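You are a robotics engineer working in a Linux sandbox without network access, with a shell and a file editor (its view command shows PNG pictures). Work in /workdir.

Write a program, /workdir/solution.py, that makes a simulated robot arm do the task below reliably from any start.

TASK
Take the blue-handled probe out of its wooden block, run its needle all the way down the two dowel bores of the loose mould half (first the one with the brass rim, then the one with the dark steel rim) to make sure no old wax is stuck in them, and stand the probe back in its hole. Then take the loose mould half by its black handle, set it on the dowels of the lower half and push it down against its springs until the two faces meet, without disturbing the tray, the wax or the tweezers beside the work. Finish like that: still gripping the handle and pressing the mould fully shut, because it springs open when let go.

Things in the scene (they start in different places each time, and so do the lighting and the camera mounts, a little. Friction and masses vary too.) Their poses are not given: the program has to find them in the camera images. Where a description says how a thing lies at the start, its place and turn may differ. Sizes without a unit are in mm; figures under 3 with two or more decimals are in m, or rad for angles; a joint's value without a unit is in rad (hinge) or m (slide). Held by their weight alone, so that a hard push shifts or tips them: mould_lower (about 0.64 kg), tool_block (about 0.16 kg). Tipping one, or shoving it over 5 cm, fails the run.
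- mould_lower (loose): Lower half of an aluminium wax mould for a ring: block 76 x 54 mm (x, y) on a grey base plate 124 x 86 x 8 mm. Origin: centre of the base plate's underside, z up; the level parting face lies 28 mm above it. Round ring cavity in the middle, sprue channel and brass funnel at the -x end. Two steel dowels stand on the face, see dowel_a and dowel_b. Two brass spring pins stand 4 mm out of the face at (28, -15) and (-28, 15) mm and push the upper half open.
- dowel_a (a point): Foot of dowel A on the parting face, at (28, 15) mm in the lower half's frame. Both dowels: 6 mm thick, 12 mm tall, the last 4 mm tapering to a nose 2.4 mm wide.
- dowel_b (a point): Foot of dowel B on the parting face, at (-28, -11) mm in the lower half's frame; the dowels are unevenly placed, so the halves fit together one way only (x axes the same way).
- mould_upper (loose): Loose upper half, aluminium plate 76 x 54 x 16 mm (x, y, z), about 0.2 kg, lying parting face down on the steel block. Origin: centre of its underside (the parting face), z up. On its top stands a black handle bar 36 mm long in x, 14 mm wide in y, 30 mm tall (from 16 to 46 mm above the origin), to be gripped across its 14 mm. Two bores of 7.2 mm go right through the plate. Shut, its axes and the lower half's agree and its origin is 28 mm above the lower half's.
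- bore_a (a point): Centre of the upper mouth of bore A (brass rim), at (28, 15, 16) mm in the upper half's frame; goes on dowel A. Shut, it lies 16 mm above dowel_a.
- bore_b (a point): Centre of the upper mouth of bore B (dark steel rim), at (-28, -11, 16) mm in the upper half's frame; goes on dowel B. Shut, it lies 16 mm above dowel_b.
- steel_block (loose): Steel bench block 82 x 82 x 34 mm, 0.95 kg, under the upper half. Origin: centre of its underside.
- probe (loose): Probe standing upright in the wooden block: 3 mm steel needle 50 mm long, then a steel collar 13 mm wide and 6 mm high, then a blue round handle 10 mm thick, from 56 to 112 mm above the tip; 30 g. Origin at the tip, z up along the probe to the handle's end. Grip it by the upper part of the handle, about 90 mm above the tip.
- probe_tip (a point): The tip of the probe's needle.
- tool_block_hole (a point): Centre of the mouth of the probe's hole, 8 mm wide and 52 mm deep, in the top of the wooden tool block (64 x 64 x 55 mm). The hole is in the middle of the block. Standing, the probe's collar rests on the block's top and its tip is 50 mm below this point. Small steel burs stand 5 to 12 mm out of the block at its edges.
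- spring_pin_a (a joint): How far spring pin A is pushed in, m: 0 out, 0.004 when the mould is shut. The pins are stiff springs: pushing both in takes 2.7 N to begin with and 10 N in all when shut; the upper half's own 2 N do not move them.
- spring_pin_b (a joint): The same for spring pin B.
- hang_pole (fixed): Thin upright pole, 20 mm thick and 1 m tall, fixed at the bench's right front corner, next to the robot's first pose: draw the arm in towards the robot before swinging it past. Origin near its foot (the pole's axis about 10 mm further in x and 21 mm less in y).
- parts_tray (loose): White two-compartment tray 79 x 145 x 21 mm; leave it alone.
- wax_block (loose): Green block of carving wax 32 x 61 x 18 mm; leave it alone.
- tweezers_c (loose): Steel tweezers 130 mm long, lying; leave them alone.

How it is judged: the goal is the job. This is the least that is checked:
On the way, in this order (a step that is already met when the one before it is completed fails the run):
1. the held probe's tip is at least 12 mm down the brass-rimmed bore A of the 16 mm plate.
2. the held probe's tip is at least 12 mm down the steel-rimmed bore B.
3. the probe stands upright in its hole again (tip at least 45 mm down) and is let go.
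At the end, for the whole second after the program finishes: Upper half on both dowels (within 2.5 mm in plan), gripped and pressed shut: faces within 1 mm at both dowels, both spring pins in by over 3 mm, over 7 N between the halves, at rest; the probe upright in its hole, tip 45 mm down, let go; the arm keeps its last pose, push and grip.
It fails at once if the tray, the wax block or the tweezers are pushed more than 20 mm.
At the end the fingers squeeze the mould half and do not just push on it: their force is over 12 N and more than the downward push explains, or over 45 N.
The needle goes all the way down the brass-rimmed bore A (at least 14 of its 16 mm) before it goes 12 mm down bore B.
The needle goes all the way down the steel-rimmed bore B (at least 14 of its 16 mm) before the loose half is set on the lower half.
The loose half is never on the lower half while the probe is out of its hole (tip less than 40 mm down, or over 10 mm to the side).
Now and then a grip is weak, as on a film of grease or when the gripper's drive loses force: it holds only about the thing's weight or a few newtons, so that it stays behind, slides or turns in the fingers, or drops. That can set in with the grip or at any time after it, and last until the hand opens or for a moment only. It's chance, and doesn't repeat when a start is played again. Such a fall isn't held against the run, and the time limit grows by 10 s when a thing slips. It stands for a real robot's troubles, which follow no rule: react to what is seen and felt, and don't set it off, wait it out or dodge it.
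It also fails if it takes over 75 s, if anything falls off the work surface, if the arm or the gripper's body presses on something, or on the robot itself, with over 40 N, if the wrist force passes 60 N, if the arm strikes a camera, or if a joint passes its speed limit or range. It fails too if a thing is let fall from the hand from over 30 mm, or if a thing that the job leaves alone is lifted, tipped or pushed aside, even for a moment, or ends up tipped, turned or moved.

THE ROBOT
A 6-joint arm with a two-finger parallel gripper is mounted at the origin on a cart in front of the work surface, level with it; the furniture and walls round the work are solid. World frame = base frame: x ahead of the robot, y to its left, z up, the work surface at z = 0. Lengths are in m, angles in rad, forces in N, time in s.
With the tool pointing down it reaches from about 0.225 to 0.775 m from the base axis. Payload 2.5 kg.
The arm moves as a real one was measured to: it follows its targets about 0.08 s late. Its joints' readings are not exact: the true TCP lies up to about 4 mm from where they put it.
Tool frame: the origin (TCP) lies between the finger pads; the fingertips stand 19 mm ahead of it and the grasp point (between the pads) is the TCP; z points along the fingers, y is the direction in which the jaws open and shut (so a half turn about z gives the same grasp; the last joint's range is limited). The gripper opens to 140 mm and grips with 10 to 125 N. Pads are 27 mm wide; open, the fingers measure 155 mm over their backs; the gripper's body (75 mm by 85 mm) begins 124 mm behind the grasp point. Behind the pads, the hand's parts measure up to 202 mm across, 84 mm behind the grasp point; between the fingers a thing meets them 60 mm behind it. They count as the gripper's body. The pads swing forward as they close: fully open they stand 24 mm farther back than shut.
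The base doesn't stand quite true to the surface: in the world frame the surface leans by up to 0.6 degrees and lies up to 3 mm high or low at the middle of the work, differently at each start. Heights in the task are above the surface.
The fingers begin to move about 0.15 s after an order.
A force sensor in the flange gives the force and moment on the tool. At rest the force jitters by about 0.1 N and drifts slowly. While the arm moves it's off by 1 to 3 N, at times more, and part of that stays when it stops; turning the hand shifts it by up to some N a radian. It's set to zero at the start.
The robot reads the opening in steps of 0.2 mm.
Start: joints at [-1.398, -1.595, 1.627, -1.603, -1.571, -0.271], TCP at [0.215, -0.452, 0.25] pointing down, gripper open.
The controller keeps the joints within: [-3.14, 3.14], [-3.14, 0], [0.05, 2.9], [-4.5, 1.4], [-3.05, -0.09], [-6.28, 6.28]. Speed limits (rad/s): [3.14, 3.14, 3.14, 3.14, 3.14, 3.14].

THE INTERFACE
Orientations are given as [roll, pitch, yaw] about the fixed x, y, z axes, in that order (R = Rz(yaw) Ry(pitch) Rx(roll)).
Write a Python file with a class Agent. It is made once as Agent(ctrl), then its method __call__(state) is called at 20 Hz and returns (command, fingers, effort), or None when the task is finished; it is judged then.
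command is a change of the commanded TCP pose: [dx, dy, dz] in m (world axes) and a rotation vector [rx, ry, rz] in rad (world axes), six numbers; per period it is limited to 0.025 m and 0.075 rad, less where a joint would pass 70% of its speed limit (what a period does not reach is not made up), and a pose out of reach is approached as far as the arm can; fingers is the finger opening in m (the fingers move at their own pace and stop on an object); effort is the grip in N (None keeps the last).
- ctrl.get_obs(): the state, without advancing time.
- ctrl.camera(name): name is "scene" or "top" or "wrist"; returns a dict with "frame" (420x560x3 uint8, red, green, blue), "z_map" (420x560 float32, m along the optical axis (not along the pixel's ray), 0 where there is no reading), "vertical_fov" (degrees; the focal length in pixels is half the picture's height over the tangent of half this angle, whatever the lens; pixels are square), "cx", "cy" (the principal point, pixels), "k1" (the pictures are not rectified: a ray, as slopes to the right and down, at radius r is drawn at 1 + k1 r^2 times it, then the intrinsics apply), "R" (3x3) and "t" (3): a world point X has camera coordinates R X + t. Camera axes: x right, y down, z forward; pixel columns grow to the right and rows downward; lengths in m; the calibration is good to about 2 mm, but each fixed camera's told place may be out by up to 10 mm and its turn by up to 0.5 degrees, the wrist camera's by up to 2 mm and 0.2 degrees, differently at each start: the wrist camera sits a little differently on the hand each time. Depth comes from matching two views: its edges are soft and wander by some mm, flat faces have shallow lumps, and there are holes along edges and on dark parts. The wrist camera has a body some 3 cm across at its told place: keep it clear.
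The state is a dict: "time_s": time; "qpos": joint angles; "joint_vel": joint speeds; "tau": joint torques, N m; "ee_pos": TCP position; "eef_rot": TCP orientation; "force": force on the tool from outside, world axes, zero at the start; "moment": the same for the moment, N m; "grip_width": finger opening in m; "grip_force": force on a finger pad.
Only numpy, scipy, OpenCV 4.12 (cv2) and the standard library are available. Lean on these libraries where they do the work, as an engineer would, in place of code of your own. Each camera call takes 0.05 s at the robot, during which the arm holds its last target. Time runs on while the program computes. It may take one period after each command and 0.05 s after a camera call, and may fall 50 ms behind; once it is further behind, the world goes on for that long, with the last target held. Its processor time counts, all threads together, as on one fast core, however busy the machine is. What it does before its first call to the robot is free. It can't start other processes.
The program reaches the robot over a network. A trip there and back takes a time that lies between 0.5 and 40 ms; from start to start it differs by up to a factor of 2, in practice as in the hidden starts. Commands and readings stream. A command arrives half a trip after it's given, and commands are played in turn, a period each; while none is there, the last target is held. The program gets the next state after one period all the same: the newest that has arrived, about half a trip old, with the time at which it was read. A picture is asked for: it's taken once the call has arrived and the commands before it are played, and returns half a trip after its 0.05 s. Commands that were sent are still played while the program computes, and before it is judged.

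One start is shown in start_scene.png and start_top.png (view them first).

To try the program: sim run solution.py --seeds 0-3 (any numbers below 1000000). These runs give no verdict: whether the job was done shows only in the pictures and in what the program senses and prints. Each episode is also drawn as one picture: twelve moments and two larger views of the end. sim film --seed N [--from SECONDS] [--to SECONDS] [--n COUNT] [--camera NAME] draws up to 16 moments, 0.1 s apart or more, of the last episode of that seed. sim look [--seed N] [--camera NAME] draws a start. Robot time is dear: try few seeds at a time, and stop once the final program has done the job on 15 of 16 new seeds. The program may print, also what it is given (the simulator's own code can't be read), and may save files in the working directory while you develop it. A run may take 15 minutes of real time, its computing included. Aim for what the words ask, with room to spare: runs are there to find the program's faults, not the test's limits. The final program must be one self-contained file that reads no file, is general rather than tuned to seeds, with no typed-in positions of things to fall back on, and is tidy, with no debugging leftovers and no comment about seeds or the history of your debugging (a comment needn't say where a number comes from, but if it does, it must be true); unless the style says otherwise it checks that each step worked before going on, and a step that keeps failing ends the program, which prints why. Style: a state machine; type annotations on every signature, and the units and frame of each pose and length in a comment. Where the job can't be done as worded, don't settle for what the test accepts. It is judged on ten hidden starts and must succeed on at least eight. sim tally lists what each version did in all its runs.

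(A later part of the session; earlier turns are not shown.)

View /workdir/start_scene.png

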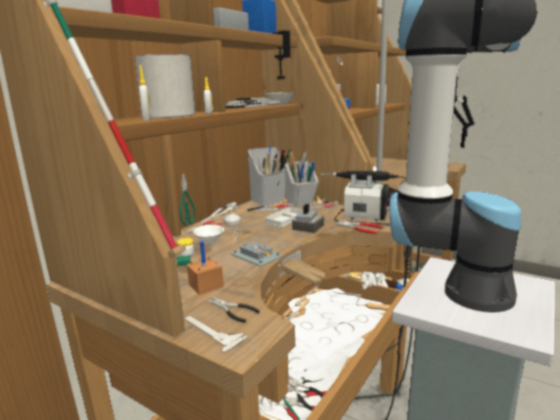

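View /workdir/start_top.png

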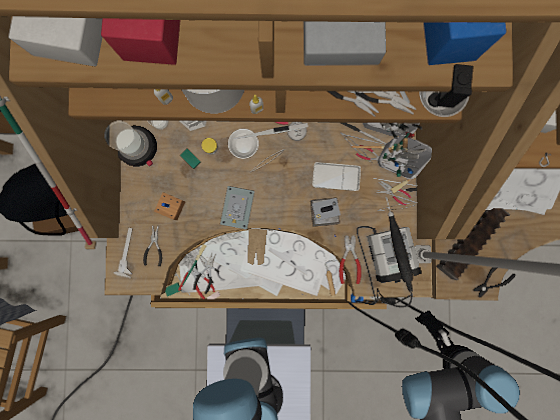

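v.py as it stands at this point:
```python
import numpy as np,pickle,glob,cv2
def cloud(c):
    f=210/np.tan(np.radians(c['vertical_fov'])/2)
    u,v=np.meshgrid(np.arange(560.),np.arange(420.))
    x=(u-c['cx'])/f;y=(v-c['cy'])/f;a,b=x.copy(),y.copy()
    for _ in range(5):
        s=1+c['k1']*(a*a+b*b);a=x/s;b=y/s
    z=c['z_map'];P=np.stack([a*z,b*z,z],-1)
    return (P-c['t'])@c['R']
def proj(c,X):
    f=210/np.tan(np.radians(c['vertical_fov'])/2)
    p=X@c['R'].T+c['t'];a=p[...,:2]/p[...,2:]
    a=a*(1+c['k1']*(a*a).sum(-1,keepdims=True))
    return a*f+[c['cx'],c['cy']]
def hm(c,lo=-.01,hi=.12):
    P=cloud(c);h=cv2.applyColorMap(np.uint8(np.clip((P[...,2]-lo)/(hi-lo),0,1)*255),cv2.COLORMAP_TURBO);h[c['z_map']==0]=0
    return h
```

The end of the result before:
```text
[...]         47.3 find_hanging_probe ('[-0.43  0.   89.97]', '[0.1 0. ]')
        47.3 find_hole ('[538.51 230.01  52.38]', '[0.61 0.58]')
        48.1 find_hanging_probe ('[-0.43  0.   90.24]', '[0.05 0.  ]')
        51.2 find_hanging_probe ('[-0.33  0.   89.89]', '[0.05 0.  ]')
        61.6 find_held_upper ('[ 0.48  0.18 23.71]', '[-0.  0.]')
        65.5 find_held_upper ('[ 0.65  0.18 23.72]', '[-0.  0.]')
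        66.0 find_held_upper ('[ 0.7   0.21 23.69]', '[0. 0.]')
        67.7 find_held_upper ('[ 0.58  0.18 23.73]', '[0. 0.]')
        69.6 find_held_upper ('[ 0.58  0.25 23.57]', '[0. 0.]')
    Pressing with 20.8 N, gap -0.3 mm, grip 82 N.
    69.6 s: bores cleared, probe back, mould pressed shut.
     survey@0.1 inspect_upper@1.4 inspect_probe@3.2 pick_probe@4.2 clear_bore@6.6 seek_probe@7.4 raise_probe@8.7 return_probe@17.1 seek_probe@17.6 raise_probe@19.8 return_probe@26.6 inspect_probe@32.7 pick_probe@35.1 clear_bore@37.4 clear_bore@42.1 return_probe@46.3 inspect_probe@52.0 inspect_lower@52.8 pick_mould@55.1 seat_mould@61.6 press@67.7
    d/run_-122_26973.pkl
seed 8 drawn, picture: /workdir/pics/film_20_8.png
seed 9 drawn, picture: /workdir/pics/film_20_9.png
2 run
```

```bash
cd /workdir; python3 - <<'E'
from v import *
D=pickle.load(open('d/run_-122_26973.pkl','rb'))
ims=[]
for t,tag,n,c in D['shots']:
    if 8<t<30:
        im=c['frame'][...,::-1].copy();cv2.putText(im,'%.1f %s'%(t,tag),(5,20),0,.7,(0,0,255),2);ims.append(im)
print(len(ims));ims=(ims+[ims[0]*0]*9)[:9]
cv2.imwrite('a.png',np.vstack([np.hstack(ims[i:i+3]) for i in(0,3,6)]))
np.set_printoptions(precision=3,suppress=True,linewidth=170)
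for tag,s,p in D['log'][::4]:
    if 9<s['time_s']<18.2 or 23<s['time_s']<25 or 29<s['time_s']<33: print(round(s['time_s'],1),s['ee_pos'],s['grip_width'],round(s['grip_force']),s['force'],s['qpos'])
E
sim film --seed 9 --from 8 --to 35 --n 16 --camera scene
```

View /workdir/a.png

View /workdir/pics/film_20_8.png

```text
7
9.0 [0.597 0.132 0.194] 0.02392 0 [-1.319 -2.293 -1.244] [-0.003 -1.304  1.44  -1.695 -1.572  1.603]
9.2 [0.597 0.129 0.192] 0.02392 0 [-1.058 -1.77  -0.34 ] [-0.006 -1.284  1.413 -1.66  -1.574  1.684]
9.4 [0.597 0.125 0.188] 0.02392 0 [-2.151 -2.685 -1.16 ] [-0.013 -1.253  1.371 -1.608 -1.574  1.805]
9.6 [0.597 0.12  0.184] 0.02392 0 [-2.611 -1.781 -0.198] [-0.026 -1.213  1.32  -1.543 -1.566  1.956]
9.8 [0.598 0.114 0.178] 0.02392 0 [-2.246 -2.972 -0.234] [-0.046 -1.168  1.264 -1.47  -1.549  2.129]
10.0 [0.598 0.107 0.172] 0.02392 0 [-4.203 -2.616 -0.422] [-0.073 -1.122  1.209 -1.398 -1.52   2.317]
10.2 [0.598 0.1   0.166] 0.02392 0 [-3.209 -2.394 -1.202] [-0.108 -1.079  1.164 -1.334 -1.481  2.512]
10.4 [0.598 0.092 0.159] 0.02392 0 [-4.688 -2.105 -0.305] [-0.147 -1.046  1.137 -1.286 -1.432  2.71 ]
10.6 [0.599 0.084 0.153] 0.02392 0 [-4.67  -2.125 -1.936] [-0.191 -1.025  1.132 -1.258 -1.378  2.906]
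10.8 [0.599 0.077 0.146] 0.02392 0 [-5.384 -1.566  0.316] [-0.235 -1.018  1.15  -1.251 -1.321  3.097]
11.0 [0.599 0.07  0.14 ] 0.02392 0 [-6.162 -0.373 -0.785] [-0.278 -1.022  1.188 -1.265 -1.266  3.281]
11.2 [0.599 0.063 0.134] 0.02392 0 [-5.494 -0.771 -0.067] [-0.317 -1.036  1.237 -1.295 -1.216  3.453]
11.4 [0.599 0.057 0.129] 0.02392 0 [-6.357  0.396  1.174] [-0.351 -1.055  1.291 -1.333 -1.173  3.607]
11.6 [0.6   0.053 0.125] 0.02392 0 [-7.363  0.553 -0.11 ] [-0.377 -1.075  1.341 -1.373 -1.139  3.737]
11.8 [0.6   0.049 0.122] 0.02392 0 [-6.74   0.854  0.299] [-0.396 -1.091  1.38  -1.407 -1.116  3.835]
12.0 [0.6   0.047 0.12 ] 0.02392 0 [-6.459  0.363  0.381] [-0.406 -1.101  1.403 -1.428 -1.103  3.891]
12.2 [0.6   0.047 0.116] 0.02392 0 [-5.613  1.079  1.709] [-0.408 -1.1    1.414 -1.442 -1.101  3.903]
12.4 [0.6   0.047 0.092] 0.02392 0 [-6.202  1.48   0.369] [-0.408 -1.081  1.449 -1.496 -1.101  3.904]
12.6 [0.6   0.047 0.083] 0.02392 0 [-5.887  1.115  0.581] [-0.408 -1.072  1.462 -1.517 -1.101  3.904]
12.8 [0.6   0.047 0.083] 0.02392 0 [-6.107  1.101  0.949] [-0.408 -1.073  1.462 -1.517 -1.101  3.904]
13.0 [0.6   0.047 0.081] 0.02392 0 [-6.308  1.019  0.769] [-0.408 -1.072  1.465 -1.521 -1.101  3.904]
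13.2 [0.6   0.047 0.079] 0.02392 0 [-6.504  0.266  0.896] [-0.408 -1.07   1.468 -1.527 -1.1    3.904]
13.4 [0.6   0.048 0.077] 0.02392 0 [-6.684  1.113  0.615] [-0.407 -1.068  1.472 -1.532 -1.1    3.904]
13.6 [0.599 0.048 0.074] 0.02392 0 [-6.419  1.036  0.737] [-0.407 -1.066  1.476 -1.538 -1.1    3.905]
13.8 [0.599 0.048 0.072] 0.02392 0 [-6.273  0.95   0.505] [-0.407 -1.064  1.479 -1.544 -1.1    3.905]
14.0 [0.599 0.048 0.069] 0.02392 0 [-6.216  1.264  0.676] [-0.406 -1.062  1.483 -1.549 -1.1    3.905]
14.2 [0.599 0.049 0.068] 0.02392 2 [-6.76   0.811  4.396] [-0.406 -1.061  1.485 -1.553 -1.1    3.906]
14.4 [0.599 0.049 0.068] 0.00437 73 [-6.009  0.571  4.129] [-0.406 -1.061  1.485 -1.553 -1.1    3.906]
14.6 [0.599 0.049 0.068] 0.00437 73 [-6.028  0.773  4.404] [-0.406 -1.061  1.485 -1.553 -1.1    3.906]
14.8 [0.599 0.049 0.077] 0.00437 72 [-6.853  0.945 -0.737] [-0.406 -1.069  1.473 -1.532 -1.1    3.906]
15.0 [0.599 0.049 0.113] 0.00437 72 [-5.682  2.652  0.006] [-0.406 -1.099  1.421 -1.45  -1.1    3.906]
15.2 [0.599 0.048 0.15 ] 0.00437 72 [-7.118  1.231  0.858] [-0.406 -1.124  1.36  -1.365 -1.1    3.906]
15.4 [0.598 0.049 0.16 ] 0.00437 72 [-5.921  0.844 -0.42 ] [-0.403 -1.132  1.344 -1.343 -1.104  3.9  ]
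15.6 [0.589 0.059 0.162] 0.00437 72 [-5.619 -0.131  1.05 ] [-0.375 -1.158  1.363 -1.359 -1.136  3.851]
15.8 [0.571 0.078 0.167] 0.00437 72 [-6.044 -0.137  0.231] [-0.319 -1.211  1.406 -1.395 -1.197  3.762]
16.0 [0.548 0.102 0.173] 0.00437 72 [-6.804  0.044 -0.51 ] [-0.24  -1.285  1.469 -1.452 -1.274  3.654]
16.2 [0.522 0.128 0.179] 0.00437 72 [-6.204 -0.625 -0.577] [-0.145 -1.37   1.547 -1.526 -1.358  3.541]
16.4 [0.498 0.154 0.185] 0.00437 72 [-5.74   0.522 -0.887] [-0.046 -1.455  1.627 -1.605 -1.438  3.436]
16.6 [0.477 0.176 0.19 ] 0.00437 72 [-6.474 -1.157 -0.48 ] [ 0.045 -1.525  1.697 -1.677 -1.507  3.35 ]
16.8 [0.462 0.191 0.194] 0.00437 72 [-6.38  -1.534 -0.324] [ 0.109 -1.572  1.745 -1.728 -1.554  3.293]
17.0 [0.458 0.196 0.195] 0.00437 72 [-5.95  -2.43  -1.195] [ 0.131 -1.587  1.761 -1.745 -1.57   3.274]
17.3 [0.459 0.196 0.195] 0.00437 72 [-5.114 -2.944 -1.466] [ 0.131 -1.593  1.771 -1.762 -1.57   3.268]
17.5 [0.467 0.2   0.194] 0.00529 47 [-5.611 -2.525 -1.067] [ 0.129 -1.649  1.86  -1.904 -1.559  3.221]
17.7 [0.475 0.203 0.194] 0.0 0 [-5.928 -2.325 -0.955] [ 0.124 -1.703  1.955 -2.057 -1.542  3.171]
17.9 [0.475 0.203 0.194] 0.03979 0 [-5.964 -1.928 -0.449] [ 0.124 -1.704  1.957 -2.061 -1.542  3.17 ]
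18.1 [0.474 0.204 0.194] 0.04002 0 [-5.823 -2.42  -1.681] [ 0.124 -1.703  1.955 -2.056 -1.54   3.147]
23.2 [0.534 0.121 0.023] 0.02392 0 [-1.068 -0.951  0.864] [ 0.287 -1.171  1.853 -2.169 -2.12   1.732]
23.4 [0.534 0.12  0.023] 0.00437 71 [-0.913 -0.334  2.921] [ 0.287 -1.171  1.853 -2.169 -2.121  1.732]
23.6 [0.534 0.12  0.023] 0.00437 71 [-0.722 -0.409  2.797] [ 0.287 -1.171  1.853 -2.169 -2.121  1.732]
23.8 [0.534 0.12  0.027] 0.00437 71 [-0.448 -0.307 -1.971] [ 0.287 -1.178  1.849 -2.157 -2.12   1.732]
24.0 [0.534 0.12  0.064] 0.00437 71 [-0.002 -1.039 -1.361] [ 0.287 -1.23   1.81  -2.067 -2.12   1.732]
24.2 [0.534 0.121 0.117] 0.00437 71 [-0.491 -0.197  0.374] [ 0.287 -1.292  1.741 -1.936 -2.12   1.732]
24.4 [0.534 0.121 0.155] 0.00437 71 [-0.456 -0.974  1.604] [ 0.287 -1.328  1.683 -1.843 -2.12   1.732]
24.6 [0.533 0.121 0.16 ] 0.00437 71 [-0.306 -1.086 -0.699] [ 0.286 -1.331  1.669 -1.82  -2.115  1.752]
24.8 [0.529 0.125 0.162] 0.00437 71 [-0.693 -0.422  0.502] [ 0.282 -1.329  1.645 -1.779 -2.088  1.847]
25.0 [0.522 0.132 0.165] 0.00437 71 [-0.806 -0.478  0.785] [ 0.272 -1.329  1.612 -1.72  -2.04   2.003]
29.2 [0.524 0.225 0.146] 0.00437 71 [-4.512 -2.55  -3.376] [-0.054 -1.538  2.584 -3.539 -1.195  2.87 ]
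29.4 [0.526 0.226 0.146] 0.00437 71 [-4.386 -2.512 -3.032] [-0.048 -1.546  2.573 -3.508 -1.203  2.869]
29.6 [0.526 0.226 0.146] 0.00437 71 [-4.16  -2.564 -2.586] [-0.048 -1.547  2.573 -3.507 -1.203  2.869]
29.8 [0.526 0.226 0.144] 0.00437 71 [-4.589 -2.547 -2.545] [-0.048 -1.541  2.574 -3.515 -1.203  2.869]
30.0 [0.526 0.226 0.141] 0.00437 71 [-3.83  -2.087 -2.977] [-0.049 -1.531  2.577 -3.527 -1.203  2.869]
30.2 [0.526 0.226 0.139] 0.00437 71 [-3.509 -2.04  -2.423] [-0.049 -1.521  2.579 -3.539 -1.203  2.869]
30.4 [0.526 0.226 0.136] 0.00437 71 [-4.19  -2.699 -1.876] [-0.049 -1.509  2.582 -3.555 -1.203  2.869]
30.6 [0.525 0.226 0.129] 0.00437 71 [-3.09  -2.413 -2.949] [-0.049 -1.483  2.589 -3.586 -1.203  2.869]
30.8 [0.525 0.226 0.122] 0.00437 71 [-3.205 -2.137 -2.365] [-0.049 -1.456  2.594 -3.619 -1.203  2.869]
31.0 [0.525 0.225 0.116] 0.00437 71 [-3.728 -1.468 -3.444] [-0.049 -1.428  2.599 -3.652 -1.202  2.869]
31.2 [0.525 0.225 0.109] 0.00437 71 [-4.269 -1.556 -2.78 ] [-0.049 -1.4    2.604 -3.685 -1.202  2.869]
31.4 [0.525 0.225 0.102] 0.00437 71 [-4.837 -2.132 -1.643] [-0.049 -1.371  2.608 -3.719 -1.202  2.869]
31.6 [0.525 0.225 0.095] 0.00437 71 [-3.676 -1.613 -3.128] [-0.05  -1.341  2.612 -3.752 -1.202  2.869]
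31.8 [0.525 0.225 0.092] 0.00437 71 [-4.777 -2.692 -0.429] [-0.05  -1.325  2.614 -3.77  -1.202  2.868]
32.0 [0.525 0.225 0.092] 0.00437 71 [-4.879 -2.329  1.17 ] [-0.05  -1.322  2.614 -3.774 -1.202  2.868]
32.2 [0.525 0.225 0.091] 0.02461 0 [-4.462 -2.368 -3.02 ] [-0.05  -1.322  2.614 -3.773 -1.202  2.868]
32.4 [0.522 0.224 0.093] 0.04002 0 [-3.136 -1.978 -3.197] [-0.056 -1.339  2.623 -3.763 -1.197  2.864]
32.6 [0.5   0.215 0.11 ] 0.04002 0 [-4.966 -1.686 -2.668] [-0.097 -1.461  2.68  -3.687 -1.164  2.837]
32.8 [0.488 0.209 0.121] 0.04002 0 [-3.627 -2.75  -4.029] [-0.127 -1.553  2.711 -3.62  -1.142  2.817]
picture: /workdir/pics/part_0_9.png
```

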